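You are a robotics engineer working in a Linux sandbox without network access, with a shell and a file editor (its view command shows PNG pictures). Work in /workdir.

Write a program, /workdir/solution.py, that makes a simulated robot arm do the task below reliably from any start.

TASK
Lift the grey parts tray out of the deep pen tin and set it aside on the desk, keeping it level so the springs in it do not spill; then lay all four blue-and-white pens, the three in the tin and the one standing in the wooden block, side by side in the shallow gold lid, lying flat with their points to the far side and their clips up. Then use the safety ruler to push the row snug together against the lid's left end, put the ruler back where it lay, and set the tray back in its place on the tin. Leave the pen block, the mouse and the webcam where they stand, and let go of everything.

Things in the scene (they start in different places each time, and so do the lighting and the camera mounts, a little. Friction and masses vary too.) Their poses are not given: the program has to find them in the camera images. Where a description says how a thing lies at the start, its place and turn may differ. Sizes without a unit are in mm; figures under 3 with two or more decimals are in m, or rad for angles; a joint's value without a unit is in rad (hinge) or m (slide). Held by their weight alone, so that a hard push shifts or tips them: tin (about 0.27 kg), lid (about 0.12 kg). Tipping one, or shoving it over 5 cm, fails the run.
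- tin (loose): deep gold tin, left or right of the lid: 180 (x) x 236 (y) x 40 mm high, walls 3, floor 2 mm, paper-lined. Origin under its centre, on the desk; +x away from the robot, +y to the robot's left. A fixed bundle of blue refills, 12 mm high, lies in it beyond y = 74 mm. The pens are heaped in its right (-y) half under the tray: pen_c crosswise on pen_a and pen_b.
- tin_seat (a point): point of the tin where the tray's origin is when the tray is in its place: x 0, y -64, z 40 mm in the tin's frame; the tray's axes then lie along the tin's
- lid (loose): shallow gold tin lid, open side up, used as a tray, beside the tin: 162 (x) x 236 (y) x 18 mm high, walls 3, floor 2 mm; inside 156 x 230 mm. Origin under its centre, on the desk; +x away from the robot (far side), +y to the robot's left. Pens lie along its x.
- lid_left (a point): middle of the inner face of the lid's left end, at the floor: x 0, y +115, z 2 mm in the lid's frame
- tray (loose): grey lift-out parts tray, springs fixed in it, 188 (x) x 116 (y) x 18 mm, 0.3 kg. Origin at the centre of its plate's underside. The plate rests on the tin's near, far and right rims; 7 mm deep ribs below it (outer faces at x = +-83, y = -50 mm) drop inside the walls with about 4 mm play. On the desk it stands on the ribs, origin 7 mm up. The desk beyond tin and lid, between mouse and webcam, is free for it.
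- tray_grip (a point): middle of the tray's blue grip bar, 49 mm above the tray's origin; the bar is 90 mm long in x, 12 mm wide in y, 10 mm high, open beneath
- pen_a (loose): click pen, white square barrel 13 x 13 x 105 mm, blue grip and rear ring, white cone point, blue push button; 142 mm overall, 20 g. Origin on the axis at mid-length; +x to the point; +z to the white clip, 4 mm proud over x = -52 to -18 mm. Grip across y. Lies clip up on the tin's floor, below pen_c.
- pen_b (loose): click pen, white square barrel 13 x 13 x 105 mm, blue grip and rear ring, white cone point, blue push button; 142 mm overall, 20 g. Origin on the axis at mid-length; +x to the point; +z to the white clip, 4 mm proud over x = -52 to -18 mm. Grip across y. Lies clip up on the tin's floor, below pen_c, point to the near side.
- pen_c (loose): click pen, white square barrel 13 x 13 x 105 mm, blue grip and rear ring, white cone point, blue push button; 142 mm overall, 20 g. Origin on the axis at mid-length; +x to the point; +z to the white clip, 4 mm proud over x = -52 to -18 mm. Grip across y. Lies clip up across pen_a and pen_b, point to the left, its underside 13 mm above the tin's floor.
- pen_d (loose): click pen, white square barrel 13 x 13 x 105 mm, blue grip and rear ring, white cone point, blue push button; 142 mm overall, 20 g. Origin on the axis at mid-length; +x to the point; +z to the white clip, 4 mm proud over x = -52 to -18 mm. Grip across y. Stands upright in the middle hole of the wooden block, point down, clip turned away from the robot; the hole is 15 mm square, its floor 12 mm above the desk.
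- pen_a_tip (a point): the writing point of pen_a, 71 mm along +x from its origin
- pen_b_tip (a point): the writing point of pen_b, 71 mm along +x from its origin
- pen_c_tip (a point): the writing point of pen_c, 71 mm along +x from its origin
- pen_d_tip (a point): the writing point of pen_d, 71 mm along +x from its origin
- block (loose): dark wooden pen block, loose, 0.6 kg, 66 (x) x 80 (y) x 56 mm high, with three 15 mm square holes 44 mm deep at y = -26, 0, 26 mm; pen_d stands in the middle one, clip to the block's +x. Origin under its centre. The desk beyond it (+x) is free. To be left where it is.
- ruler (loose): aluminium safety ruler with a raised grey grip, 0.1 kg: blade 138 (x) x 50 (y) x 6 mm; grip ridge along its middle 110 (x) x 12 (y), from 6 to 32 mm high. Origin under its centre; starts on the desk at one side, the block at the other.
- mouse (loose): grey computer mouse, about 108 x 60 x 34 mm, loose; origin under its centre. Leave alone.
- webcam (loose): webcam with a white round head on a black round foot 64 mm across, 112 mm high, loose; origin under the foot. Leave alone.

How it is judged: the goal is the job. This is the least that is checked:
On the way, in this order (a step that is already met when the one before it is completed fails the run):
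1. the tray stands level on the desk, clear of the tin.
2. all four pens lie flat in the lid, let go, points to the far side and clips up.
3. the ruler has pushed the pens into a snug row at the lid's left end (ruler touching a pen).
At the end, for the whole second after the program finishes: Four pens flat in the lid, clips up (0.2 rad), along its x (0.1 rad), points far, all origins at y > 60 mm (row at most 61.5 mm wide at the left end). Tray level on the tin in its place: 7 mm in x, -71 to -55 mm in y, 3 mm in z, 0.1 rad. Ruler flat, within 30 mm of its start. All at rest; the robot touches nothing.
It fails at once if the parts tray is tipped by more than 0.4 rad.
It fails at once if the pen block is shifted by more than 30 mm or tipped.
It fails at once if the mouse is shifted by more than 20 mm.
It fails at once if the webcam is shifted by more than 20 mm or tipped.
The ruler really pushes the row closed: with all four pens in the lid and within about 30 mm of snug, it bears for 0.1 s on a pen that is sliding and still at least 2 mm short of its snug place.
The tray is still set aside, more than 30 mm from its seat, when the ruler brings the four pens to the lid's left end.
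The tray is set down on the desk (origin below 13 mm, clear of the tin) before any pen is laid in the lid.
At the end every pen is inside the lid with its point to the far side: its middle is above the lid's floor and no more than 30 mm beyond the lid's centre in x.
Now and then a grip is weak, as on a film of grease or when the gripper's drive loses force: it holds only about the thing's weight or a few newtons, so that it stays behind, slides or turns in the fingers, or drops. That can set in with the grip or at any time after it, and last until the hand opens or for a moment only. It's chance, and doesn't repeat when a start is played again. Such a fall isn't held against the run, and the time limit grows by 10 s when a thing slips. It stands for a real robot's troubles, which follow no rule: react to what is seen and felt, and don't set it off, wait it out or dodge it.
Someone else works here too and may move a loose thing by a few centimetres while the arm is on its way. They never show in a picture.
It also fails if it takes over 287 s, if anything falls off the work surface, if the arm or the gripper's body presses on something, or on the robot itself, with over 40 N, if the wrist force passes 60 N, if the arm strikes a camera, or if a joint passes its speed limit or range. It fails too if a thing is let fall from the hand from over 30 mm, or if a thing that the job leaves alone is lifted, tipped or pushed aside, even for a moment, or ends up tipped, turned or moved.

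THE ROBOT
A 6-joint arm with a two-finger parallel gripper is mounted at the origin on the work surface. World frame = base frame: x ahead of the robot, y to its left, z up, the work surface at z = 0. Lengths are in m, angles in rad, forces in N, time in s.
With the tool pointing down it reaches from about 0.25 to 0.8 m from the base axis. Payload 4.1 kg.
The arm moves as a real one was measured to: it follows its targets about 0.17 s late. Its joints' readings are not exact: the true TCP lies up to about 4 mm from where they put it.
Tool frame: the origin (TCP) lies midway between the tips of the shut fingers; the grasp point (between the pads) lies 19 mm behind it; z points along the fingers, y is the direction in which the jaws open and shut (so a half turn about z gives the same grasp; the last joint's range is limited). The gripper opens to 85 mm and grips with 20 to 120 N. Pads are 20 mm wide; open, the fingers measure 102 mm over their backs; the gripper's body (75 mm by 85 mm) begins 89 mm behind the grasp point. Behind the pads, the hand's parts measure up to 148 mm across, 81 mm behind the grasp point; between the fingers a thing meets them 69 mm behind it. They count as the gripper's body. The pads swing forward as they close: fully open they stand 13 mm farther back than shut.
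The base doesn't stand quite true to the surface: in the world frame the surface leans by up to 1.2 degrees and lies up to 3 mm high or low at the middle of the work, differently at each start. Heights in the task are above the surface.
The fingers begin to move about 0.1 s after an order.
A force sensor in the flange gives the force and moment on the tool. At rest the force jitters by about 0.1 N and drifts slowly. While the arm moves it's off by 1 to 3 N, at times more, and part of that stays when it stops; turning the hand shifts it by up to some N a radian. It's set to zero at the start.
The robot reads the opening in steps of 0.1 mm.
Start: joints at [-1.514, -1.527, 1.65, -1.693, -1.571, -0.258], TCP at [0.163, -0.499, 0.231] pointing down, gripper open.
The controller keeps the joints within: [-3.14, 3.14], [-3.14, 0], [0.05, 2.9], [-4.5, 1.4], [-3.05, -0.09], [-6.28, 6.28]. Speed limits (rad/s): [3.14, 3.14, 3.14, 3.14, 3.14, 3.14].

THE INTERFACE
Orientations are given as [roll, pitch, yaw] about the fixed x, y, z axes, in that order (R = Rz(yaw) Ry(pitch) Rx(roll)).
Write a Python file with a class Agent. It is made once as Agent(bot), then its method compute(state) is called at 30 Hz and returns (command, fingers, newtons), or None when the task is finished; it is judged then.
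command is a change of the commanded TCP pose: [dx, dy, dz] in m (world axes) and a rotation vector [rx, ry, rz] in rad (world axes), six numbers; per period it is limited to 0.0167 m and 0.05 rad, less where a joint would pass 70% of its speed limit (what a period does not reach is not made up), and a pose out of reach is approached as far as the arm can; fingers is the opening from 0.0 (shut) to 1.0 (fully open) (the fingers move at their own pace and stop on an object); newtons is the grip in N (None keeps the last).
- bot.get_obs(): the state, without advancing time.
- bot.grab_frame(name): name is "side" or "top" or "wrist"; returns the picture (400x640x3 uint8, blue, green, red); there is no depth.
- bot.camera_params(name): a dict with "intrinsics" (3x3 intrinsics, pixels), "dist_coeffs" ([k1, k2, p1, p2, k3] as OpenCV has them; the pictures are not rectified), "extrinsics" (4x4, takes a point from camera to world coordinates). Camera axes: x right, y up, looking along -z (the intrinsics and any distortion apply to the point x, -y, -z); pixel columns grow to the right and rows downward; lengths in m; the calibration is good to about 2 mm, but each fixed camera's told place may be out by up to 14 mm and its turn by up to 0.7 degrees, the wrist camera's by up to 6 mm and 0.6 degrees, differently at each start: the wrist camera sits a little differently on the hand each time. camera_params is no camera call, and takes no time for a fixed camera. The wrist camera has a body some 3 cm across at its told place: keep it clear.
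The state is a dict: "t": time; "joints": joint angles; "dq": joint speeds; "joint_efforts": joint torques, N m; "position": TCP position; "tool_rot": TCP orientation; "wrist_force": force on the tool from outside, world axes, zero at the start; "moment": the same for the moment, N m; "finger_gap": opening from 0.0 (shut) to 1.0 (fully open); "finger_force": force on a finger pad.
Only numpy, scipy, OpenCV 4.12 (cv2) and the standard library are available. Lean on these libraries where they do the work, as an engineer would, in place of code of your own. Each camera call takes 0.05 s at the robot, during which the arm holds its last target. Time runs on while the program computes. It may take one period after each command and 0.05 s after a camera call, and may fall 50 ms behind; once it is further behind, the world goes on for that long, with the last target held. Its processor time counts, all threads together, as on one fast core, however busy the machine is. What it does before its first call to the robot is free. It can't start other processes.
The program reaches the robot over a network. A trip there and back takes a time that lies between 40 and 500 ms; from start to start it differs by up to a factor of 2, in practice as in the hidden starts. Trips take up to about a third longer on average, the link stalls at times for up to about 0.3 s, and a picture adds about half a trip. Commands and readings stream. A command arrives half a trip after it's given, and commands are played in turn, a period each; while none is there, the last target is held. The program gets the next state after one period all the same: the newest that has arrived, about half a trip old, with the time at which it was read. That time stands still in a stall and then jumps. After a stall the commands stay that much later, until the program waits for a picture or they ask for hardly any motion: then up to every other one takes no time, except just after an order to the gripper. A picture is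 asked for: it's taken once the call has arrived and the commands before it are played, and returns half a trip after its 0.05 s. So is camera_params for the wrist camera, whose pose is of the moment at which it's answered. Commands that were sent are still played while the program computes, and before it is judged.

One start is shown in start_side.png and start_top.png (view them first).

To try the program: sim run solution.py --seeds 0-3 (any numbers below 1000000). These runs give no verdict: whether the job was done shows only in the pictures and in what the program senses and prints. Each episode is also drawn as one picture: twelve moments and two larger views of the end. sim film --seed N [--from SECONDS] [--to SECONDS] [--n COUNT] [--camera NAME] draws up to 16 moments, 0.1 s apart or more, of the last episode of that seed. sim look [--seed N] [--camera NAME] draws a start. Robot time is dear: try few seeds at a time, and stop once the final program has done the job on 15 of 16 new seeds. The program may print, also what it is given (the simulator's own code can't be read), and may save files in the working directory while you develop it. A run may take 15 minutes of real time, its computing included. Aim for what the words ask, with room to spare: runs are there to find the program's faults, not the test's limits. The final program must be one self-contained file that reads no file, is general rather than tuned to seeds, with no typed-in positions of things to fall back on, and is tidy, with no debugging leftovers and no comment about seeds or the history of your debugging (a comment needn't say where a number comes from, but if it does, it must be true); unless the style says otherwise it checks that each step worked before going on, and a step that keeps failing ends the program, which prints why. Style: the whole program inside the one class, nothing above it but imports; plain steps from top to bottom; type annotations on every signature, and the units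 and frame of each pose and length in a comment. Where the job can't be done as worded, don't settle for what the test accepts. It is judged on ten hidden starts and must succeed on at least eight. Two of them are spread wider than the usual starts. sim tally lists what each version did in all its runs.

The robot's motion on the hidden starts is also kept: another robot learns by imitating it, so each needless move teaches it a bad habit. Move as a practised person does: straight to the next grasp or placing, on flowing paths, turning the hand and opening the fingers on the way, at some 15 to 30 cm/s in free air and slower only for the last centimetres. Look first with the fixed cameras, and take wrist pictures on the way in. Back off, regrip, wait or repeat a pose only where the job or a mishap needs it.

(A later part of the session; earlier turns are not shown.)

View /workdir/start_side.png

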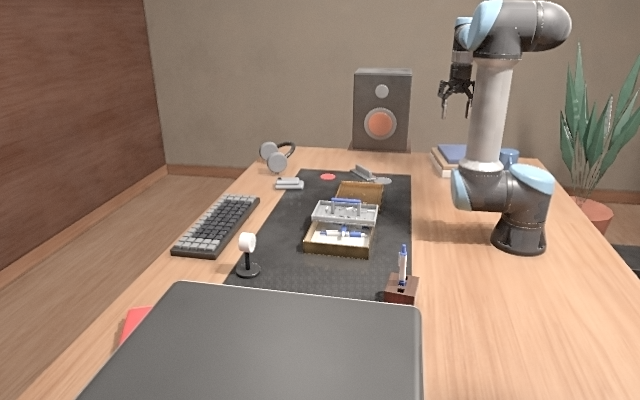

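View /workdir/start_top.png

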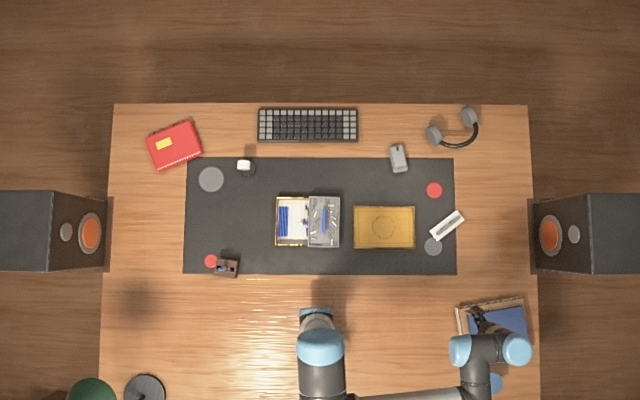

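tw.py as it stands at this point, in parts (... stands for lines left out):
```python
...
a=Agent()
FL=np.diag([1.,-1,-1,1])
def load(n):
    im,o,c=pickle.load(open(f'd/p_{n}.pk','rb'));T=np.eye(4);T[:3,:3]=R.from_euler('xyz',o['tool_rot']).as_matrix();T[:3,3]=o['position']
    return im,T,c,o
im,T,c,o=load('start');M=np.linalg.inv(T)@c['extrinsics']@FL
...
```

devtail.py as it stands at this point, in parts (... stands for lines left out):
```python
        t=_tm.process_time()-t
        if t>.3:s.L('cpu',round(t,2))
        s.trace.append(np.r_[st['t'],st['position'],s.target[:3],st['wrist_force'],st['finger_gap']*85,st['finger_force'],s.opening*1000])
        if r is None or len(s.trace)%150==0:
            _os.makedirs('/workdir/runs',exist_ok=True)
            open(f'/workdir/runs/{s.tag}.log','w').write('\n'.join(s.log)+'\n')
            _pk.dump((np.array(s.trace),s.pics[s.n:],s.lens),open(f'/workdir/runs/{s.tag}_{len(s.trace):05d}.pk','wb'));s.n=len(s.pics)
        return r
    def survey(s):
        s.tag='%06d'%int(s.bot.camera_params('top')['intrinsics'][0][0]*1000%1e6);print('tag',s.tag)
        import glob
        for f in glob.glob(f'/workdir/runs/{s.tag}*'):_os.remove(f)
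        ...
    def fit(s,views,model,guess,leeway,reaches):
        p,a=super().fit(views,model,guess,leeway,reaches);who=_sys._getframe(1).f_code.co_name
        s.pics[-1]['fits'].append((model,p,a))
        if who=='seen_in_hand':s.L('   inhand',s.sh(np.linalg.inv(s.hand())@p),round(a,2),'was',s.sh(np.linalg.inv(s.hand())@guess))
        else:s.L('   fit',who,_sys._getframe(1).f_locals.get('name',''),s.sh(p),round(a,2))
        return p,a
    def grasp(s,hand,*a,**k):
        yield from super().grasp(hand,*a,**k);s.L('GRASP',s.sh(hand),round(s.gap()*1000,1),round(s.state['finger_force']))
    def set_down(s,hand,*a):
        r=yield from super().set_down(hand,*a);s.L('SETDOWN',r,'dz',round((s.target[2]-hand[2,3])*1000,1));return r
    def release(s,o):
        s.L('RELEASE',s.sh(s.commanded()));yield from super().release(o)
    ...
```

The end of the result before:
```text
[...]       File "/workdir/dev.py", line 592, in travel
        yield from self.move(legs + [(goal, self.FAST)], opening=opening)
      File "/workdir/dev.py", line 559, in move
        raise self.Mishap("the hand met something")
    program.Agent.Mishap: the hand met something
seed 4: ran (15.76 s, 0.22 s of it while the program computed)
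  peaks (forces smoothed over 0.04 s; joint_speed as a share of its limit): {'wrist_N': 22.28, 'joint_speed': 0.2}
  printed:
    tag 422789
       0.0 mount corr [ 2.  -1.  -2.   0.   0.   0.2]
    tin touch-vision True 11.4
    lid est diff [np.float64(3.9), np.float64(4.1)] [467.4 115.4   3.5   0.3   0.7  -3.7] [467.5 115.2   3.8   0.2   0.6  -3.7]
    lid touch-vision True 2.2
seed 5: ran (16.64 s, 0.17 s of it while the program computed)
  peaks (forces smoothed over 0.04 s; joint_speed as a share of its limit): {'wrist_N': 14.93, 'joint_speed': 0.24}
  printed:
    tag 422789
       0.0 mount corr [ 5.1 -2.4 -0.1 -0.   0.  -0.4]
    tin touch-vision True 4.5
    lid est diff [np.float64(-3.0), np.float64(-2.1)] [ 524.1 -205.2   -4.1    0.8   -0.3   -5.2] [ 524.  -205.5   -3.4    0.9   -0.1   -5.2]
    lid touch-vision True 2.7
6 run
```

```bash
cd /workdir; sed -i 's/(0, 45.75, 27)/(0, 45.75, 29.6)/; s/(0, -45.75, 27)/(0, -45.75, 29.6)/' solution.py
sed -i "s/s.tag='%06d'%int(s.bot.camera_params('top')\['intrinsics'\]\[0\]\[0\]\*1000%1e6)/s.tag='%05d'%int(s.bot.camera_params('top')['extrinsics'][0][3]*1e6%1e5)/" devtail.py
cat > tw3.py <<'E'
import numpy as np,cv2,pickle
from solution import Agent
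from scipy.spatial.transform import Rotation as R
np.set_printoptions(precision=1,suppress=True,linewidth=150)
class B:
    def camera_params(s,n):return s.c
    def grab_frame(s,n):return s.im
    def get_obs(s):return s.o
b=B();a=Agent(b)
def load(n): b.im,b.o,b.c=pickle.load(open(f'd/p_{n}.pk','rb'));a.state=b.o;a.target=a.to_vector(a.hand())
def show(p):return np.r_[p[:3,3]*1000,R.from_matrix(p[:3,:3]).as_euler('xyz',degrees=True)]
load('start');a.calibrate_wrist_camera()
def view(n):
    load(n)
    try: next(a.look())
    except StopIteration as e:return e.value
def sides(v,box,p,reach=5):
    pts,nr,px,st=a.edges(v,(box,),p,reach);w=a.apply(p,pts);res=np.sum((px-a.project(v,w))*nr,1)*(v.eye[2]-w[:,2])/363*1000
    q=(pts-np.array(box[1])/1000)/(np.array(box[2])/2000+1e-9);o={}
    for nm,m in dict(xp=q[:,0]>.99,xm=q[:,0]<-.99,yp=q[:,1]>.99,ym=q[:,1]<-.99).items():
        if m.any():o[nm]=round(float(np.median(res[m])),1)
    return o
for n in('tray','tray2','tin','tin90','tinlow'):
    v=view(n);a.things['tin']=a.frame((.494,-.06,.004),-.1)
    if 'tray' in n:
        a.things['tray']=a.things['tin']@a.frame((0,-.064,.04));a.hide(v,a.things['tray'],a.TRAY[1:]);a.find_covered_tin(v);v=view(n)
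    else:a.locate(v,'tin',a.TIN,a.TIN_RIM,(.005,.005,.005,.01,.01,.05),.03)
    print(n,show(a.things['tin']))
    if 'tray' in n:
        p=a.frame((.49,-.124,.044),-.1,0,.012);p,_=a.fit([v],a.BAR,p,(.005,.005,0,0,0,.05),(7,4,2));print('  ',show(p),sides(v,a.BAR[0],p),sides(v,('any',(0,0,18),(188,116,0)),p))
    else:
        for x,y,z,h in((.486,-.104,.0215,87.5),(.486,-.064,.0085,5),(.486,-.141,.0085,165)):
            p=a.frame((x,y,z+.0045),np.radians(h));p,ag=a.fit([v],a.PEN+a.STRIPE,p,(.005,.005,0,0,0,.05),(7,4,2));print('  ',show(p),round(ag,2),[sides(v,bx,p,3) for bx in a.PEN+a.STRIPE])
v=view('tray5');p=a.frame((.71,.024,.007+.006),0,0,.012);p,_=a.fit([v],a.BAR,p,(.005,.005,0,0,0,.05),(7,4,2));print(show(p),sides(v,a.BAR[0],p),sides(v,('any',(0,0,18),(188,116,0)),p))
E
python3 tw3.py
```

```text
tray [493.8 -57.    3.7   0.   -0.   -5.7]
   [ 487.4 -122.4   44.     0.7    0.    -6. ] {'xp': -1.2, 'xm': -1.2, 'yp': -0.3, 'ym': -0.5} {'xp': 0.8, 'xm': -0.5, 'yp': -3.6, 'ym': -0.4}
tray2 [494.1 -57.1   3.6   0.   -0.2  -5.7]
   [ 487.4 -123.    44.     0.7    0.    -6.3] {'xp': -0.2, 'xm': -1.3, 'yp': -0.3, 'ym': -0.7} {'xp': 0.8, 'xm': -0.7, 'yp': -3.3, 'ym': -0.8}
tin [492.3 -66.6   4.7   1.   -0.2  -4.9]
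   [ 485.2 -102.8   26.     0.     0.    88. ] 0.86 [{'xp': -1.0, 'xm': -0.2, 'yp': -0.3, 'ym': -1.1}, {'xp': -0.2, 'xm': -0.1, 'yp': -0.1, 'ym': -0.2}, {'xp': -1.0, 'xm': 0.5, 'yp': 0.3, 'ym': 0.4}]
   [484.9 -65.4  13.    0.    0.    6.5] 0.64 [{'xp': -0.3, 'xm': -0.7, 'yp': -1.0, 'ym': -0.4}, {}, {'xp': 1.0, 'xm': -0.8, 'yp': 0.1, 'ym': 0.7}]
   [ 486.  -139.8   13.     0.     0.   164.5] 0.66 [{'xp': -1.5, 'xm': -0.2, 'yp': -0.6, 'ym': -0.0}, {'xp': 1.1, 'xm': 0.0, 'yp': 0.1, 'ym': 0.0}, {'xp': -1.4, 'xm': 0.5, 'yp': 0.4, 'ym': 0.1}]
tin90 [492.4 -68.1   4.1   0.7  -0.   -4.9]
   [ 485.2 -105.5   26.     0.     0.    87.7] 0.9 [{'xp': -0.7, 'xm': -0.7, 'yp': 0.0, 'ym': -0.0}, {'xp': -0.6, 'xm': -1.6, 'yp': 0.1, 'ym': 0.1}, {'xp': 0.7, 'xm': -1.3, 'yp': 0.2, 'ym': 0.4}]
   [486.2 -66.7  13.    0.    0.    5.4] 0.76 [{'xp': -1.3, 'xm': -0.1, 'yp': -0.2, 'ym': -0.3}, {'xp': 0.4, 'xm': -0.2, 'yp': 0.3, 'ym': 0.2}, {'xp': 0.0, 'xm': -0.3, 'yp': 0.1, 'ym': 0.7}]
   [ 487.6 -141.6   13.     0.     0.   164.8] 0.72 [{'xp': -0.6, 'xm': -0.4, 'yp': -0.8, 'ym': -0.1}, {'xp': 0.6, 'xm': -1.4, 'yp': -0.3, 'ym': -0.3}, {'xp': 1.0, 'yp': 0.1, 'ym': 0.6}]
tinlow [492.1 -66.9   4.8   0.7  -0.   -5. ]
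   [ 485.4 -103.4   26.     0.     0.    87.9] 0.77 [{'xp': -1.2, 'xm': -0.1, 'yp': -0.1, 'ym': -1.2}, {'xp': 0.0, 'xm': -0.3, 'yp': -0.3, 'ym': -0.3}, {'xp': -0.6, 'xm': 0.2, 'yp': 0.3, 'ym': 0.1}]
   [485.  -66.1  13.    0.    0.    5.5] 0.53 [{'xp': -0.3, 'xm': -0.9, 'yp': -0.0, 'ym': -1.1}, {}, {'xp': 0.8, 'xm': -0.9, 'yp': 0.1, 'ym': 0.3}]
   [ 486.2 -140.3   13.     0.     0.   164.5] 0.66 [{'xp': -1.2, 'xm': -0.4, 'ym': -0.0}, {'xp': 0.6, 'xm': -0.1, 'yp': -0.0, 'ym': 0.0}, {'xm': 0.5, 'yp': 0.2, 'ym': 0.1}]
[707.9  24.   13.    0.7   0.   -0.2] {'xp': -1.1, 'xm': -1.4, 'yp': -0.3, 'ym': -0.3} {'xp': 1.0, 'xm': -0.4, 'yp': 0.4, 'ym': -0.4}
```

```bash
cd /workdir; python3 - <<'E'
s=open('solution.py').read()
def rep(a,b):
    global s
    assert s.count(a)>=1,a
    s=s.replace(a,b)
def between(a,b,new):
    global s
    i=s.index(a);j=s.index(b,i);s=s[:i]+new+s[j:]
between('    LID = ((','    # Room that things','''    LID = (("gold", (0, 0, 9), (162, 236, 18)),)
    LID_RIM = (("shiny", (0, 0, 18), (162, 236, 0)),)
    TIN = (("gold", (0, 0, 20), (180, 236, 40)),)
    TIN_RIM = (("shiny", (0, 0, 40), (180, 236, 0)),)
    REFILLS = (("blue", (0, 92, 8), (120, 34, 12)),)
    SEATED_BAR = (("blue", (0, -64, 89), (88, 12, 10)),)
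    BAR = (("blue", (0, 0, 49), (87.3, 11.3, 8)),)
    TRAY_RIM = (("any", (0, 0, 18), (188, 116, 0)), ("any", (0, 0, 18), (181, 109, 0)))
    RULER = (("pale", (0, 0, 3), (138, 50, 6)),)
    RIDGE = (("any", (0, 0, 19), (110, 12, 26)),)
    BLOCK = (("any", (0, 0, 56), (66, 80, 0)), ("dark", (0, 26, 56), (15, 15, 0)), ("dark", (0, -26, 56), (15, 15, 0)))
    WEBCAM = (("pale", (0, 0, 92), (34, 42, 20)),)
    PEN = (("blue", (35.8, 0, 0), (32.2, 12.2, 9)), ("blue", (-62.3, 0, 0), (16.6, 6, 3)))
    STRIPE = (("blue", (-2.5, 0, 6.5), (29.5, 3.2, 0)),)
    OPEN_PADS = (("cool", (0, 45.75, 29.6), (20, 6.5, 28)), ("cool", (0, -45.75, 29.6), (20, 6.5, 28)))

    # For the wrist camera: the model that finds a thing, and the one that then measures it.
    MODELS = {"lid": (LID, LID_RIM), "tin": (TIN + REFILLS, TIN_RIM), "tray": (BAR, BAR + TRAY_RIM),
              "ruler": (RULER, RULER), "block": (BLOCK, BLOCK), "pen": (PEN + STRIPE, PEN + STRIPE)}

''')
rep('self.COVERED_TIN, reached','self.SEATED_BAR + self.REFILLS, reached')
rep('''    HOVER = 0.07                                     # m, TCP above its goal for a wrist picture
''','')
rep('''        self.held_gap: float | None = None         # m, jaw gap on the thing carried
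''','''        self.load: str | None = None               # name of the thing carried
        self.grip = np.eye(4)                      # its pose in the hand frame
        self.lift = 0.0                            # m, world height to rise to before the next move sideways
''')
rep('''        self.ruler_home: np.ndarray | None = None
''','''        self.next_place = 0.092                    # m, lid frame: y at which the next pen should fit
        self.row: list[float] = []                 # m, lid frame: y of each pen seen lying properly
        self.ruler_home: np.ndarray | None = None
''')
between('    # ------------------------------------------------------------------ the tray','    def free_spot','''    # ------------------------------------------------------------------ the tray

    def set_tray_aside(self) -> Steps:
        yield from self.visit_tray()
        tray = self.things["tray"]
        corners = self.apply(tray, self.grid((0, 0, 0), 0.094, 0.058, 0.02))
        if (all(self.distance(name, self.things[name], corners).min() > 0.012 for name in ("tin", "lid"))
                and tray[2, 3] < self.desk_height(tray[:3, 3]) + 0.015):
            return
        spot = self.free_spot(self.things["tin"][:3, 3] - self.tin_from_above)
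        yield from self.grasp_tray()
        yield from self.travel(self.holding(self.raised(spot, 0.04)))
        yield from self.look()
        yield from self.set_down(spot, 0.006, 0.008, 0.036)
        self.levels["tray"] = self.apply(self.things["tray"], (0, 0, -0.007))

    def put_tray_back(self) -> Steps:
        yield from self.visit_tray()
        if self.tray_is_seated():
            return
        yield from self.grasp_tray()
        seat = self.frame((0, -0.062, 0.04))  # m, tin frame: the seat, with the right rib clear of the wall
        yield from self.visit("tin", self.holding(self.frame((-0.02, 0, 0.035)) @ seat))
        yield from self.set_down(self.level(self.things["tin"] @ seat), 0.009, 0.005, 0.036)
        yield from self.visit_tray()
        if not self.tray_is_seated():
            raise self.Mishap("the tray is not in its seat")

    def visit_tray(self) -> Steps:
        """Stop above the tray's bar and measure the tray, and the tin if it is underneath."""
        view = yield from self.visit("tray", self.frame((-0.035, 0, 0.11)), 0.036)
        if self.distance("tin", self.things["tin"], self.things["tray"][:3, 3]) < 0.05:
            self.hide(view, self.things["tray"], (("", (0, 0, 9), (190, 122, 18)),))
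            if not self.locate(view, "tin"):
                raise self.Mishap("the tin is not to be seen under the tray")

    def tray_is_seated(self) -> bool:
        placed = np.linalg.inv(self.things["tin"]) @ self.things["tray"]
        x, y, z = placed[:3, 3] - (0, -0.063, 0.04)
        return abs(x) < 0.006 and abs(y) < 0.006 and abs(z) < 0.004 and abs(self.heading(placed)) < 0.07

    def grasp_tray(self) -> Steps:
        tray = self.things["tray"]
        hand = self.level(tray @ self.frame((0, 0, 0.049))) @ self.frame((0, 0, -0.017))
        yield from self.grasp("tray", self.frame((0, 0, -0.032)), hand @ self.frame((0, 0, -0.032)), 60, 0.03)
        self.lift = self.things["tin"][2, 3] + 0.105

''')
rep('''        tray = self.things["tray"]
        hand = self.level(tray @ self.frame((0, 0, 0.049))) @ self.frame((0, 0, -0.017))
        yield from self.grasp("tray", self.frame((0, 0, -0.032)), hand @ self.frame((0, 0, -0.032)), 60, 0.03)
''','''        upright = self.level(self.things["tray"] @ self.frame((0, 0, 0.049))) @ self.frame((0, 0, -0.049))  # about its bar
        yield from self.grasp("tray", upright, self.frame((0, 0, -0.032)), 60, 0.03)
''')
rep('''        self.things["tray"] = self.things["tin"] @ self.frame((0, -0.064, 0.04))
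''','''        self.things["tray"] = self.things["tin"] @ self.frame((0, -0.064, 0.04))
        self.tin_from_above = self.things["tin"][:3, 3]
''')
rep('''        self.loose_pens: list''','''        self.tin_from_above = np.zeros(3)          # where that camera saw the tin, m, world
        self.loose_pens: list''')
between('    def lay_all_pens','    def floor_under','''    def lay_all_pens(self) -> Steps:
        """Bring pens to the lid until a picture shows four lying properly."""
        for _ in range(16):
            try:
                if self.loose_pens:
                    yield from self.move_lying_pen()
                elif "upright pen" in self.things:
                    yield from self.move_upright_pen()
                else:
                    yield from self.inspect_lid()
                    if len(self.row) == 4:
                        return
                    if not self.loose_pens:
                        yield from self.hunt_pens()
            except self.Mishap as mishap:
                yield from self.recover("laying the pens", mishap)
                if "pen" in self.things:
                    yield from self.hunt_pens()
        raise self.Failure("the four pens could not be laid in the lid")

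    def move_lying_pen(self) -> Steps:
        pen = self.loose_pens.pop(0)
        for _ in range(3):
            yield from self.travel(self.level(pen) @ self.frame((-0.035, 0, 0.075)), 0.024)
            view = yield from self.look()
            expected, pen = pen, self.choose_pen(view, pen)
            offset = np.linalg.inv(self.level(expected)) @ pen
            if np.hypot(*offset[:2, 3]) < 0.05 and abs(self.heading(offset)) < 0.6:
                break
        yield from self.grasp("pen", pen, self.pen_grip(0.0), 25, 0.022)
        yield from self.lay_pen()

    def stray_pens(self, view: View) -> list[np.ndarray]:
        """Poses of the pens in view that do not lie properly in the lid."""
        centre = self.unproject(view, np.array([[320, 200]]), 0.0)[0]
        for name in ("tin", "lid"):
            if self.distance(name, self.things[name], centre) < 0.03:
                self.locate(view, name)
        return [pen for pen in self.find_pens(view, self.desk_height(centre) + 0.012) if not self.is_laid(view, pen)]

    def choose_pen(self, view: View, expected: np.ndarray) -> np.ndarray:
        """The pen to take next: one that lies on top, else the one expected. The others are noted for later."""
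        pens = self.stray_pens(view)
        if not pens:
            raise self.Mishap("no loose pen is to be seen here")
        on_top = [pen for pen in pens if pen[2, 3] - self.floor_under(pen) > 0.013]
        chosen = min(on_top or pens, key=lambda pen: np.linalg.norm(pen[:2, [0, 3]] * (0.03, 1) - expected[:2, [0, 3]] * (0.03, 1)))
        self.note_pens([pen for pen in pens if pen is not chosen], chosen[:3, 3])
        rise = chosen[2, 3] - self.floor_under(chosen)
        resting = min((0.0065, 0.0195), key=lambda height: abs(height - rise))  # m: on the floor, or on other pens
        if abs(resting - rise) < 0.0045:
            chosen = self.raised(chosen, resting - rise)
        return self.fit([view], self.PEN, self.raised(chosen, max(0.0, 0.002 - rise)), (0.003, 0.003, 0, 0, 0, 0.03), (3, 2))[0]

    def note_pens(self, pens: list[np.ndarray], around: np.ndarray) -> None:
        """Replace what was known of the loose pens around a point (m, world) by the pens just seen."""
        unseen = [old for old in self.loose_pens if np.linalg.norm(old[:2, 3] - around[:2]) > 0.11
                  and all(np.linalg.norm(old[:2, 3] - pen[:2, 3]) > 0.03 for pen in pens)]
        self.loose_pens = sorted(pens, key=lambda pen: abs(self.heading(pen))) + unseen

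    def hunt_pens(self) -> Steps:
        """Look from higher up for a lost pen: where it fell, then over the rest of the work area."""
        places = [self.things.pop("pen")[:3, 3]] if "pen" in self.things else []
        places += [self.things[name][:3, 3] + (x, 0, 0) for x in (0, 0.17, -0.14) for name in ("tin", "lid", "block")]
        for place in places:
            if "upright pen" in self.things and self.distance("block", self.things["block"], place) < 0.02:
                return
            hand = self.frame((place[0] - 0.05, place[1], 0.2))
            if self.reachable(hand):
                yield from self.travel(hand, 0.04)
                pens = self.stray_pens((yield from self.look()))
                if pens:
                    self.note_pens(pens, place)
                    self.loose_pens.sort(key=lambda pen: np.linalg.norm(pen[:2, 3] - place[:2]))
                    return
                if len(self.row) == 4 or self.loose_pens or "upright pen" in self.things or place is places[0] and len(places) > 9:
                    return
        raise self.Failure("a pen is lost")

''')
between('    def move_upright_pen','    def pen_grip','''    def move_upright_pen(self) -> Steps:
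        lean, _, _ = self.plan_upright_pen()
        above = self.frame((0.03, 0, 0.175))  # m, block frame
        tilts = [tilt for tilt in np.arange(np.pi / 2 - lean, 0, -0.05)
                 if self.reachable(self.level(self.things["block"]) @ above @ self.frame((0, 0, 0), 0, tilt))]
        view = yield from self.visit("block", above @ self.frame((0, 0, 0), 0, max(tilts, default=0)), 0.03)
        block = self.things["upright pen"] = self.level(self.things["block"])
        pen = block @ self.frame((0, 0, 0.083), 0, np.pi / 2)
        if self.fit([view], self.PEN[1:] + self.STRIPE, pen, (0.002, 0.003, 0.003, 0, 0.04, 0.04), (8, 4, 2))[1] < 0.3:
            del self.things["upright pen"]
            self.things["pen"] = block
            raise self.Mishap("the pen no longer stands in the block")
        lean, heading, droop = self.plan_upright_pen()
        yield from self.grasp("pen", pen, self.pen_grip(lean), 25, 0.035, block[:3, :3] @ (0.45, 0, 0.9))
        self.lift = self.target[2] + 0.07
        yield from self.lay_pen(heading, droop)

''')
between('    def lay_pen','    def free_place','''    def lay_pen(self, heading: float = 0.0, droop: float = 0.0) -> Steps:
        """Carry the gripped pen to the lid and lay it in the row, or aslant (rad, lid frame) to be gripped again."""
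        leaning = -self.grip[2, 0] > 0.3
        y = -0.048 if heading else min(self.next_place, 0.04 if leaning else 1)  # m, lid frame
        view = yield from self.visit("lid", self.holding(self.frame((-0.035, min(y, 0.065), 0.085), heading, droop)))
        if not heading:
            y = self.free_place(view, 0.04 if leaning else 0.092)
        hand = self.holding(self.place_in_lid(y, heading, droop))
        fingertips = self.apply(hand, [(0.0105, 0, 0), (-0.0105, 0, 0)])[:, 2].min()
        hand = self.raised(hand, max(0.0, self.place_in_lid(y)[2, 3] - 0.005 - fingertips))
        yield from self.move([(self.raised(hand, 0.035), self.BRISK), (self.raised(hand, 0.007), self.BRISK), (hand, self.SLOW)])
        if heading:
            self.loose_pens.insert(0, self.place_in_lid(y, heading))
        else:
            self.next_place = y - 0.028
        yield from self.release(0.02)
        del self.things["pen"]

''')
between('    def inspect_lid','    def is_laid','''    def inspect_lid(self) -> Steps:
        self.read_row((yield from self.visit("lid", self.frame((-0.055, 0.02, 0.115)), 0.03)))

    def read_row(self, view: View) -> None:
        """Note the pens in view as lying properly in the lid, or as loose."""
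        lid = self.things["lid"]
        self.row, self.loose_pens = [], []
        for pen in self.find_pens(view, lid[2, 3] + self.PEN_RISE):
            if self.is_laid(view, pen):
                self.row.append(float(self.apply(np.linalg.inv(lid), pen[:3, 3])[1]))
            else:
                self.loose_pens.append(pen)

''')
rep('''        model = tuple((colour, (x - 36, y, z), size) for colour, (x, y, z), size in self.PEN + self.STRIPE)
''','''        model = tuple((colour, (x - 36, y, z), size) for colour, (x, y, z), size in self.PEN + self.STRIPE)  # about the grip
''')
rep('''        pixel = (view.eye[2] - height)''','''        self.hide(view, self.things["tin"], self.REFILLS)
        pixel = (view.eye[2] - height)''')
rep('score > 0.3 and agreement > 0.35','score > 0.3 and agreement > 0.42')
between('    def close_row','    # ------------------------------------------------------------------ moving','''    def close_row(self) -> Steps:
        """Fetch the ruler, push the pens together and put it back where it lay."""
        turned = abs(self.heading(self.things["ruler"])) > 1.7
        self.things["ruler"] = self.things["ruler"] @ self.frame((0, 0, 0), np.pi * turned)
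        yield from self.visit("ruler", self.frame((-0.03, 0, 0.09)), 0.03)
        ruler = self.level(self.things["ruler"])
        if self.ruler_home is None:
            self.ruler_home = ruler
        if not self.needs_push() and np.linalg.norm(ruler[:3, 3] - self.ruler_home[:3, 3]) < 0.01:
            return
        yield from self.grasp("ruler", ruler, self.frame((0, 0, -0.014)), 50, 0.025)
        if self.needs_push():
            yield from self.push_row()
        turned = abs(self.heading(np.linalg.inv(self.ruler_home) @ self.commanded())) > 2.2
        home = self.ruler_home @ self.frame((0, 0, 0), np.pi * turned)
        yield from self.travel(self.holding(self.raised(home, 0.04)))
        yield from self.look()
        yield from self.set_down(home, 0.003, 0.005, 0.036)

    def needs_push(self) -> bool:
        return len(self.row) == 4 and min(self.row) < 0.066  # m, lid frame; the last pen of a snug row is at 0.0695

    def push_row(self) -> Steps:
        """Slide the held ruler along the lid just above its floor until a picture shows the row snug."""
        def ruler_at(edge: float, rise: float) -> np.ndarray:
            """Hand pose with the ruler's left edge at y = edge and its underside at rise over the floor (m, lid frame)."""
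            return self.holding(self.level(self.things["lid"] @ self.frame((0, edge - 0.025, 0.002 + rise))))

        edge = min(self.row) - 0.025
        for _ in range(3):
            self.read_row((yield from self.visit("lid", self.holding(self.frame((-0.03, edge - 0.025, 0.07))))))
            if not self.needs_push():
                return
            start, end = min(self.row) - 0.015, 0.115 - 4 * 0.013 + 0.001
            yield from self.move([(ruler_at(start, 0.035), self.BRISK), (ruler_at(start, 0.01), self.BRISK),
                                  (ruler_at(start, 0.0035), self.SLOW), (ruler_at(end - 0.01, 0.0035), 0.07),
                                  (ruler_at(end, 0.0035), 0.025)])
            yield from self.move([(ruler_at(end - 0.008, 0.005), self.SLOW), (ruler_at(end - 0.012, 0.03), self.BRISK)], onward=True)
            edge = end - 0.022
        raise self.Failure("the row does not close")

''')
rep('''            yield from self.move([(ruler_at(end - 0.008, 0.005), self.SLOW), (ruler_at(end - 0.012, 0.03), self.BRISK)], onward=True)
''','''            self.lift = self.target[2] + 0.03
''')
rep('''        yield from self.attempt("setting the tray aside", self.set_tray_aside)
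        for _ in range(3):
            yield from self.lay_all_pens()
            if (yield from self.attempt("closing the row", self.close_row)):
                break
''','''        yield from self.attempt("setting the tray aside", self.set_tray_aside)
        self.loose_pens = [self.things["tin"] @ self.frame((0, -0.045, 0.02), np.pi / 2)]  # the crosswise pen is on top
        for _ in range(3):
            yield from self.lay_all_pens()
            yield from self.attempt("closing the row", self.close_row)
            if len(self.row) == 4:
                break
''')
rep('''                print(f"{self.state['t']:.1f} s, {name}: {mishap}")
        raise self.Failure(f"{name} failed {tries} times")
''','''                yield from self.recover(name, mishap)
        raise self.Failure(f"{name} failed {tries} times")

    def recover(self, name: str, mishap: Exception) -> Steps:
        """Report a mishap and leave the hand empty and free to rise."""
        print(f"{self.state['t']:.1f} s, {name}: {mishap}")
        if self.load:
            resting = self.level(self.commanded() @ self.grip)
            resting[2, 3] = self.desk_height(resting[:3, 3]) + 0.004
            try:
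                yield from self.move([(self.raised(self.commanded(), resting[2, 3] - (self.commanded() @ self.grip)[2, 3]), self.CREEP * 2)], touch=True)
            except self.Mishap:
                pass
        yield from self.release(0.024)
''')
between('    def step_to','    def move(','''    def holding(self, pose: np.ndarray) -> np.ndarray:
        """The hand pose that puts the load at a pose (in the same frame)."""
        return pose @ np.linalg.inv(self.grip)

    def step_to(self, vector: np.ndarray) -> Steps:
        """One period's command towards a hand pose vector."""
        turn = Rotation.from_euler("ZYX", vector[3:]) * Rotation.from_euler("ZYX", self.target[3:]).inv()
        command = np.r_[vector[:3] - self.target[:3], turn.as_rotvec()]
        self.target = vector
        yield command, self.opening / 0.085, self.newtons

''')
between('            if np.linalg.norm(np.maximum(self.forces[-1]','        return False\n\n    def back_to','''            if moment > 0.3 and np.linalg.norm(np.maximum(self.forces[-1] - self.forces[0], (-np.inf, -np.inf, 0))) > 18:
                yield from self.back_to(self.raised(self.hand(), 0.002))
                raise self.Mishap("the hand met something")
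            self.check_load()
''')
rep('''    def back_to(''','''    def check_load(self) -> None:
        """Follow the load's pose, and notice when the fingers close on nothing."""
        if self.load and self.gap() < 0.004:
            name, self.load = self.load, None
            fallen = self.things[name] = self.level(self.things[name])
            fallen[2, 3] = min(fallen[2, 3], self.desk_height(fallen[:3, 3]) + 0.025)
            raise self.Mishap(f"the {name} slipped out of the fingers")
        if self.load:
            self.things[self.load] = self.hand() @ self.grip
        if self.load == "pen" and self.things["pen"][2, 0] > -0.97 and self.grip[2, 0] < -0.3:
            self.things.pop("upright pen", None)

    def back_to(''')
between('    def travel','    def reachable','''    def travel(self, goal: np.ndarray, opening: float | None = None) -> Steps:
        """Rise clear and go to a hand pose, passing over what is in the way and setting the jaws' gap (m) meanwhile."""
        start = self.commanded()
        radius, hang = {None: (0.05, 0.0), "pen": (0.085, 0.008), "ruler": (0.085, 0.015), "tray": (0.11, 0.04)}[self.load]  # m
        shares = np.linspace(0, 1, 41)
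        line = start[:3, 3] + shares[:, None] * (goal[:3, 3] - start[:3, 3])
        needed = np.zeros(len(shares))
        for name, pose in self.things.items():
            if name not in (self.load, "pen") and (self.load != "tray" or name in ("tin", "lid", "ruler")):
                near = self.distance(name, pose, line) < radius
                needed[near] = np.maximum(needed[near], pose[2, 3] + self.BULK[name][2] + hang + 0.016)
        rise, self.lift = max(start[2, 3], needed[0], self.lift), 0.0
        legs = [(self.raised(start, rise - start[2, 3]), self.BRISK)] if rise > start[2, 3] + 0.002 else []
        direct = rise + shares * (goal[2, 3] - rise)
        blocked = np.nonzero(needed > direct + 0.005)[0]
        if len(blocked):
            last = self.to_vector(goal)
            for index in np.clip([blocked[0] - 1, blocked[-1] + 1], 0, 40):
                via = self.target + shares[index] * (last - self.target)
                legs.append((self.frame((*via[:2], max(needed[blocked].max(), direct[index])), *via[3:]), self.FAST))
        yield from self.move(legs + [(goal, self.FAST)], opening=opening)

    def grasp(self, name: str, pose: np.ndarray, grip: np.ndarray, newtons: float, run_in: float, way: ArrayLike = (0, 0, 1)) -> Steps:
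        """Grip a thing at a pose so that it lies at grip (hand frame), the last run_in (m) straight along a way (world)."""
        self.things[name], self.grip = pose, grip
        hand = self.holding(pose)
        legs = [(self.frame(np.multiply(way, back)) @ hand, self.BRISK) for back in (run_in + 0.012, 0.008)]
        yield from self.move(legs + [(hand, self.SLOW)])
        self.opening, self.newtons = 0.0, newtons
        for _ in range(45):
            yield from self.step_to(self.target)
            if self.state["finger_force"] > 0.7 * newtons or self.gap() < 0.003:
                break
        if not 0.006 < self.gap() < 0.019:
            raise self.Mishap(f"the fingers closed to {1000 * self.gap():.0f} mm on the {name}")
        self.load, self.lift = name, hand[2, 3] + 0.045

    def set_down(self, pose: np.ndarray, above: float, below: float, opening: float) -> Steps:
        """Lower the load, feeling for support from above to below (m) a pose, and open the jaws to a gap (m)."""
        hand, name = self.holding(pose), self.load
        felt = yield from self.move([(self.raised(hand, above + 0.012), self.BRISK), (self.raised(hand, above), self.SLOW),
                                     (self.raised(hand, -below), self.CREEP)], touch=True)
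        yield from self.release(opening)
        if not felt:
            raise self.Mishap(f"the {name} was not felt to touch down")

    def release(self, opening: float) -> Steps:
        """Open the jaws to a gap (m) and wait until they have let go."""
        self.load, self.opening, self.lift = None, max(opening, self.opening), self.target[2] + 0.045
        for _ in range(45):
            if self.gap() > 0.016:
                break
            yield from self.step_to(self.target)

''')
rep('''        return view

    def hide(''','''        if self.load:
            self.check_load()
            self.measure_grip(view)
        return view

    def measure_grip(self, view: View) -> None:
        """Correct the load's pose in the hand if it has slid or turned there, and mask it out of the view."""
        hand, model = self.hand(), self.MODELS[self.load][1]
        pose, agreement = self.fit([view], model, hand @ self.grip, (0.002, 0.001, 0, 0, 0, 0.003), (4, 2))
        if agreement < 0.65:
            turns = [self.frame(-pose[:3, 3]) @ pose @ self.frame((0, 0, 0), 0, pitch) for pitch in np.arange(-0.6, 0.61, 0.05)]
            shifts = self.grid((0, 0, 0), 0.04, 0.016, 0.0015)[:, (0, 2, 1)]
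            rough, _ = self.search(view, model, self.apply(pose, shifts), turns, 0.008, 1.5)[0]
            slid, better = self.fit([view], model, rough, (0.003, 0.001, 0.003, 0, 0.05, 0.003), (4, 2, 2))
            if better > agreement + 0.12:
                pose = slid
        self.grip = np.linalg.inv(hand) @ pose
        cover = {"pen": ((0, 0, 0), (146, 18, 18)), "ruler": ((0, 0, 3), (142, 54, 6)), "tray": ((0, 0, 9), (192, 122, 18))}
        self.hide(view, pose, (("", *cover[self.load]),))

    def visit(self, name: str, hand: np.ndarray, opening: float | None = None) -> Steps:
        """Go to a hand pose in a thing's frame and measure the thing from there; returns the view."""
        for _ in range(3):
            expected = self.level(self.things[name])
            yield from self.travel(expected @ hand, opening)
            view = yield from self.look()
            if self.locate(view, name):
                offset = np.linalg.inv(expected) @ self.things[name]
                if np.linalg.norm(offset[:2, 3]) < 0.065:
                    return view
            else:
                yield from self.travel(self.raised(self.commanded(), 0.1))
                self.locate((yield from self.look()), name, wide=True)
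        raise self.Mishap(f"the {name} is not to be found")

    def hide(''')
between('    def make_sure','    def desk_height','''    def locate(self, view: View, name: str, wide: bool = False) -> bool:
        """Measure a thing near its last known pose, or anywhere around it if wide; True if it was recognised."""
        last, (rough_model, fine_model) = self.things[name], self.MODELS[name]
        radius, step, turn = (0.15, 0.006, 1.57 if name in ("ruler", "tray") else 0.6) if wide else (0.065, 0.0035, 0.3)
        turns = [self.frame((0, 0, 0), self.heading(last) + yaw) for yaw in np.arange(-turn, turn + 0.01, 0.05)]
        places = self.grid(last[:3, 3], radius, radius, step)
        rough, _ = self.search(view, rough_model, places, turns, max(rough_model[0][2]) / 7000, 3.0,
                               bias=-0.5 * np.linalg.norm(places - last[:3, 3], axis=1))[0]
        rough, _ = self.fit([view], rough_model[:1 if name == "tin" else None], rough, (0.005, 0.005, 0.006, 0, 0, 0.05), (9, 4))
        pose, agreement = self.fit([view], fine_model, rough, (0.003, 0.003, 0.004, 0.008, 0.008, 0.02), (4, 3, 2))
        if agreement < 0.5:
            return False
        self.things[name] = pose
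        if name in ("tin", "lid", "block"):
            self.levels[name] = pose[:3, 3]
        return True

''')
open('solution.py','w').write(s)
s=open('devtail.py').read()
rep("who=='seen_in_hand'","who=='measure_grip'")
rep('''def grasp(s,hand,*a,**k):
        yield from super().grasp(hand,*a,**k);s.L('GRASP',s.sh(hand)''','''def grasp(s,name,*a,**k):
        yield from super().grasp(name,*a,**k);s.L('GRASP',name,s.sh(s.commanded())''')
rep('''def set_down(s,hand,*a):
        r=yield from super().set_down(hand,*a);s.L('SETDOWN',r,'dz',round((s.target[2]-hand[2,3])*1000,1));return r''','''def set_down(s,pose,*a):
        yield from super().set_down(pose,*a);s.L('SETDOWN dz',round((s.target[2]-s.holding(pose)[2,3])*1000,1))
    def recover(s,n,m):
        s.L('MISHAP',n,m);yield from super().recover(n,m)
    def read_row(s,v):
        super().read_row(v);s.L('ROW',np.array(s.row)*1000,len(s.loose_pens))
    def tray_is_seated(s):
        s.L('SEAT',s.sh(np.linalg.inv(s.things['tin'])@s.things['tray']));return super().tray_is_seated()''')
rep("        if r is None or len","        if r is None:print([l for l in s.log if 'ROW' in l or 'SEAT' in l][-3:], [l.split()[-1] for l in s.log if 'SETDOWN' in l])\n        if r is None or len")
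open('devtail.py','w').write(s)
E
rm runs/*; ./dev.sh 0; cat runs/*.log
```

```text
seed 0: ran (81.95 s, 0.85 s of it while the program computed)
  peaks (forces smoothed over 0.04 s; joint_speed as a share of its limit): {'wrist_N': 16.27, 'joint_speed': 0.57}
  printed:
    tag 34172
    39.2 s, laying the pens: no loose pen is to be seen here
    ['  63.5 ROW [108.6  69.2  82.7  94.8] 0', '  71.8 SEAT [204.1  35.1   5.7   0.5   0.6  -0.1]', '  80.5 SEAT [  0.1 -61.7  38.1   0.2   0.2  -0.1]'] ['-1.1', '0.4', '-3.0']
seed 0 drawn, picture: /workdir/pics/film_10_0.png
1 run
   0.0 top lid [510.  265.    0.    0.    0.    3.4]
   0.0 top tin [500.  -60.    0.    0.    0.   -6.9]
   0.0 top tray [ 492.3 -123.5   40.     0.     0.    -6.9]
   0.0 top ruler [ 475.  -425.     0.     0.     0.   -84.3]
   0.0 top block [455.  460.    0.    0.    0.  -11.5]
   0.0 top upright pen [455.  460.    0.    0.    0.  -11.5]
   0.0 top webcam [ 715. -220.    0.    0.    0.    0.]
   0.0    fit calibrate_wrist_camera  [-2.5 -2.5  2.1  0.   0.   0.3] 0.55
   0.0 mount corr [-2.5 -2.5  2.1  0.   0.   0.3]
   3.4 LOOK 2 [ 457.5 -119.4  150.     0.    -0.    -6.9] gap 36.0
   3.4    fit locate tray [ 488.6 -123.3   45.7    0.     0.    -5.8] 1.0
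   3.4    fit locate tray [ 488.2 -122.4   42.5    0.8    0.1   -5.7] 0.98
   3.4    fit locate tin [493.8 -58.4   6.    0.    0.   -5.6] 1.0
   3.4    fit locate tin [493.7 -58.5   5.6   0.4  -0.2  -5.7] 1.0
   5.2 GRASP tray [ 488.3 -123.1   74.5    0.     0.    -5.7] 8.2 61
   7.2    inhand [ -0.5   0.7 -32.    0.    0.   -0.1] 0.92 was [  0.  -0. -32.   0.   0.  -0.]
   7.2 LOOK 3 [700.4 -46.9  84.2   0.    0.1  -5.7] gap 8.2
   9.2 RELEASE [701.4 -47.8  43.5  -0.   -0.   -5.6]
   9.6 SETDOWN dz -1.1
  12.0 LOOK 4 [ 486.  -138.3  100.7   -0.    -0.1   84.3] gap 23.9
  12.0    fit locate tin [491.4 -81.3   4.4   0.    0.   -5.7] 0.85
  12.0    fit locate tin [491.5 -81.3   4.    0.6  -0.   -5.7] 0.85
  12.0    fit find_pens  [665.7 -38.2  22.7   0.    0.   -6. ] 0.45
  12.0    fit find_pens  [486.  -96.9  25.9   0.    0.   87.1] 1.0
  12.0    fit find_pens  [487.1 -59.1  12.4   0.    0.    4.8] 0.86
  12.0    fit find_pens  [ 487.4 -134.4    9.8    0.     0.   163.8] 0.83
  12.0    fit choose_pen  [485.9 -97.   25.3   0.    0.   87.1] 1.0
  13.7 GRASP pen [485.9 -97.   21.1   0.    0.   87.1] 10.8 27
  16.6    inhand [-0.9 -0.1  4.2  0.   0.  -0.2] 0.72 was [ 0.   0.   4.2 -0.   0.   0. ]
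  16.6 LOOK 5 [471.1 327.7  80.8   0.    0.    3.5] gap 10.8
  16.6    fit locate lid [502.3 268.1   5.6   0.    0.    2.2] 0.98
  16.6    fit locate lid [502.  267.8   6.6   0.6   0.1   2.3] 1.0
  17.7 RELEASE [499.2 359.8  13.4   0.    0.    2.5]
  20.8 LOOK 6 [452.3 -62.   87.5  -0.   -0.    4.8] gap 23.9
  20.8    fit locate tin [492.8 -59.1   4.2   0.    0.   -5.5] 0.99
  20.8    fit locate tin [493.1 -59.5   4.2   1.   -0.   -5.7] 1.0
  20.8    fit find_pens  [486.9 -58.4  14.3   0.    0.    4.7] 0.96
  20.8    fit find_pens  [ 486.8 -133.3   10.1    0.     0.   163.8] 0.99
  20.8    fit choose_pen  [486.6 -58.2  12.7   0.    0.    4.7] 0.99
  22.4 GRASP pen [486.6 -58.2   8.5   0.    0.    4.7] 10.8 27
  25.1    inhand [-0.3 -0.1  4.2  0.   0.  -0.2] 0.72 was [ 0.  -0.   4.2  0.   0.  -0. ]
  25.1 LOOK 7 [464.4 330.2  87.4   0.    0.    2.3] gap 10.8
  25.1    fit locate lid [502.2 268.2   5.7   0.    0.    2.2] 0.94
  25.1    fit locate lid [502.  267.7   7.    1.1   0.    2.4] 1.0
  26.2 RELEASE [499.5 333.5  14.    0.    0.    2.7]
  30.1 LOOK 8 [ 520.4 -142.9   85.1    0.    -0.   163.7] gap 23.9
  30.1    fit locate tin [494.7 -60.7   4.2   0.    0.   -5.5] 0.99
  30.1    fit locate tin [494.8 -60.8   3.8   0.5  -0.4  -5.6] 1.0
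  30.1    fit find_pens  [ 489.  -133.9   15.1    0.     0.   163.6] 0.97
  30.1    fit choose_pen  [ 489.  -133.9   11.7    0.     0.   163.6] 0.97
  31.7 GRASP pen [ 489.  -133.9    7.5    0.     0.   163.6] 10.8 27
  35.2    inhand [-0.5 -0.   4.2  0.   0.  -0.2] 0.76 was [0.  0.  4.2 0.  0.  0. ]
  35.2 LOOK 9 [465.4 304.1  87.8  -0.    0.    2.5] gap 10.8
  35.2    fit locate lid [502.3 268.2   6.6   0.    0.    2.3] 0.98
  35.2    fit locate lid [502.1 267.7   7.4   1.    0.    2.4] 1.0
  36.3 RELEASE [500.9 307.5  13.9   0.    0.    2.7]
  39.2 LOOK 10 [630.9 -34.4  97.7  -0.   -0.   -6. ] gap 23.9
  39.2 MISHAP laying the pens no loose pen is to be seen here
  39.2 RELEASE [630.9 -34.4  97.7  -0.   -0.   -6. ]
  42.3 LOOK 11 [484.5 453.9 175.   -0.   50.  -11.5] gap 30.0
  42.3    fit locate block [441.3 457.5  11.5   0.    0.  -10.4] 0.84
  42.3    fit locate block [440.  458.3  11.3   0.7   1.  -11.1] 0.93
  42.3    fit move_upright_pen  [443.8 456.1  95.5 142.7  88.2 131.6] 0.9
  43.9 GRASP pen [442.6 457.8  91.1   0.   50.  -11.1] 10.8 27
  47.5    inhand [-3.5 -0.  -0.4 -0.  40.  -0. ] 0.88 was [-4.1  0.   0.1 -0.  40.   0. ]
  47.5 LOOK 12 [469.8 278.4  94.9   0.  -40.    2.4] gap 10.8
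  47.5    fit locate lid [502.4 268.5   7.3   0.    0.    2.4] 1.0
  47.5    fit locate lid [502.6 267.6   7.4   1.2  -0.    3. ] 1.0
  48.7 RELEASE [504.4 281.5  20.2   0.  -40.    3. ]
  51.2 LOOK 13 [446.7 284.7 122.4   0.   -0.    3. ] gap 30.0
  51.2    fit locate lid [501.9 268.4   7.6   0.    0.    2.4] 0.99
  51.2    fit locate lid [501.9 267.7   7.9   1.3   0.1   2.5] 1.0
  51.2    fit find_pens  [498.8 361.8  16.2   0.    0.    2.5] 0.98
  51.2    fit find_pens  [499.3 335.3  15.7   0.    0.    2.9] 0.99
  51.2    fit find_pens  [500.6 308.8  16.5   0.    0.    2.5] 0.98
  51.2    fit find_pens  [499.  282.4  16.7   0.    0.    2.4] 0.97
  51.2 ROW [94.3 67.8 41.3 15. ] 0
  54.6 LOOK 14 [ 472.  -395.1   90.    -0.     0.   -84.3] gap 30.0
  54.6    fit locate ruler [ 474.5 -429.2   -0.4    0.     0.   -81.7] 1.0
  54.6    fit locate ruler [ 474.6 -429.3   -0.7   -0.     0.7  -81.6] 1.0
  56.2 GRASP ruler [ 474.6 -429.3   13.3    0.     0.   -81.6] 8.6 48
  59.8    inhand [ -0.    0.3 -14.    0.    0.   -0.1] 1.0 was [  0.   0. -14.   0.   0.   0.]
  59.8 LOOK 15 [473.4 231.3  91.8  -0.    0.    2.5] gap 8.4
  59.8    fit locate lid [502.5 268.2   9.    0.    0.    2.5] 0.96
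  59.8    fit locate lid [502.6 267.6   8.5   1.1  -0.    2.5] 1.0
  59.8    fit find_pens  [499.4 361.7  17.5   0.    0.    2.3] 0.97
  59.8    fit find_pens  [499.7 335.3  17.    0.    0.    2.7] 0.97
  59.8    fit find_pens  [500.8 309.1  16.6   0.    0.    2.6] 0.97
  59.8    fit find_pens  [499.1 282.6  16.9   0.    0.    2.7] 0.98
  59.8 ROW [94.3 67.9 41.7 15.3] 0
  63.5    inhand [ -0.    0.3 -14.    0.    0.   -0.1] 0.96 was [ -0.    0.3 -14.    0.    0.   -0.1]
  63.5 LOOK 16 [471.9 283.   92.4  -0.   -0.    2.6] gap 8.4
  63.5    fit locate lid [502.  269.8   7.7   0.    0.    2.4] 0.96
  63.5    fit locate lid [501.9 269.2   8.    1.1   0.    2.5] 1.0
  63.5    fit find_pens  [498.  377.5  19.    0.    0.    2.7] 0.68
  63.5    fit find_pens  [496.8 338.   19.    0.    0.    2.5] 0.67
  63.5    fit find_pens  [498.2 351.6  16.6   0.    0.    2.2] 0.63
  63.5    fit find_pens  [497.9 363.7  20.    0.    0.    2.2] 0.66
  63.5 ROW [108.6  69.2  82.7  94.8] 0
  67.2    inhand [  0.4   0.3 -14.    0.    0.   -0.1] 1.0 was [ -0.    0.3 -14.    0.    0.   -0.1]
  67.2 LOOK 17 [ 474.2 -429.2   53.3   -0.     0.   -81.6] gap 8.4
  68.6 RELEASE [ 474.3 -429.1   13.7    0.    -0.   -81.5]
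  69.0 SETDOWN dz 0.4
  71.8 LOOK 18 [666.  -43.8 121.7   0.   -0.   -5.7] gap 36.0
  71.8    fit locate tray [701.7 -46.8  14.6   0.    0.   -5.7] 1.0
  71.8    fit locate tray [701.3 -45.8  11.3   1.    0.2  -5.7] 0.98
  71.8 SEAT [204.1  35.1   5.7   0.5   0.6  -0.1]
  73.4 GRASP tray [701.4 -46.6  43.3   0.    0.   -5.7] 8.2 61
  75.8    inhand [ -0.5   0.7 -32.    0.    0.   -0.1] 0.87 was [  0.   0. -32.   0.   0.   0.]
  75.8 LOOK 19 [ 468.8 -120.3  110.5    0.     0.    -5.6] gap 8.2
  75.8    fit locate tin [493.2 -59.7   6.8   0.    0.   -5.7] 1.0
  75.8    fit locate tin [493.2 -59.4   6.3   0.1  -0.2  -5.7] 1.0
  78.5 RELEASE [ 487.1 -121.9   75.2   -0.    -0.    -5.6]
  78.9 SETDOWN dz -3.0
  80.5 LOOK 20 [ 452.1 -117.8  153.6   -0.    -0.    -5.7] gap 36.0
  80.5    fit locate tray [ 487.6 -121.4   46.     0.     0.    -6. ] 1.0
  80.5    fit locate tray [ 487.3 -120.5   42.8    0.8    0.2   -5.8] 0.97
  80.5    fit locate tin [493.6 -58.5   6.    0.    0.   -5.5] 1.0
  80.5    fit locate tin [493.3 -58.6   5.4   0.6  -0.   -5.7] 1.0
  80.5 SEAT [  0.1 -61.7  38.1   0.2   0.2  -0.1]
```

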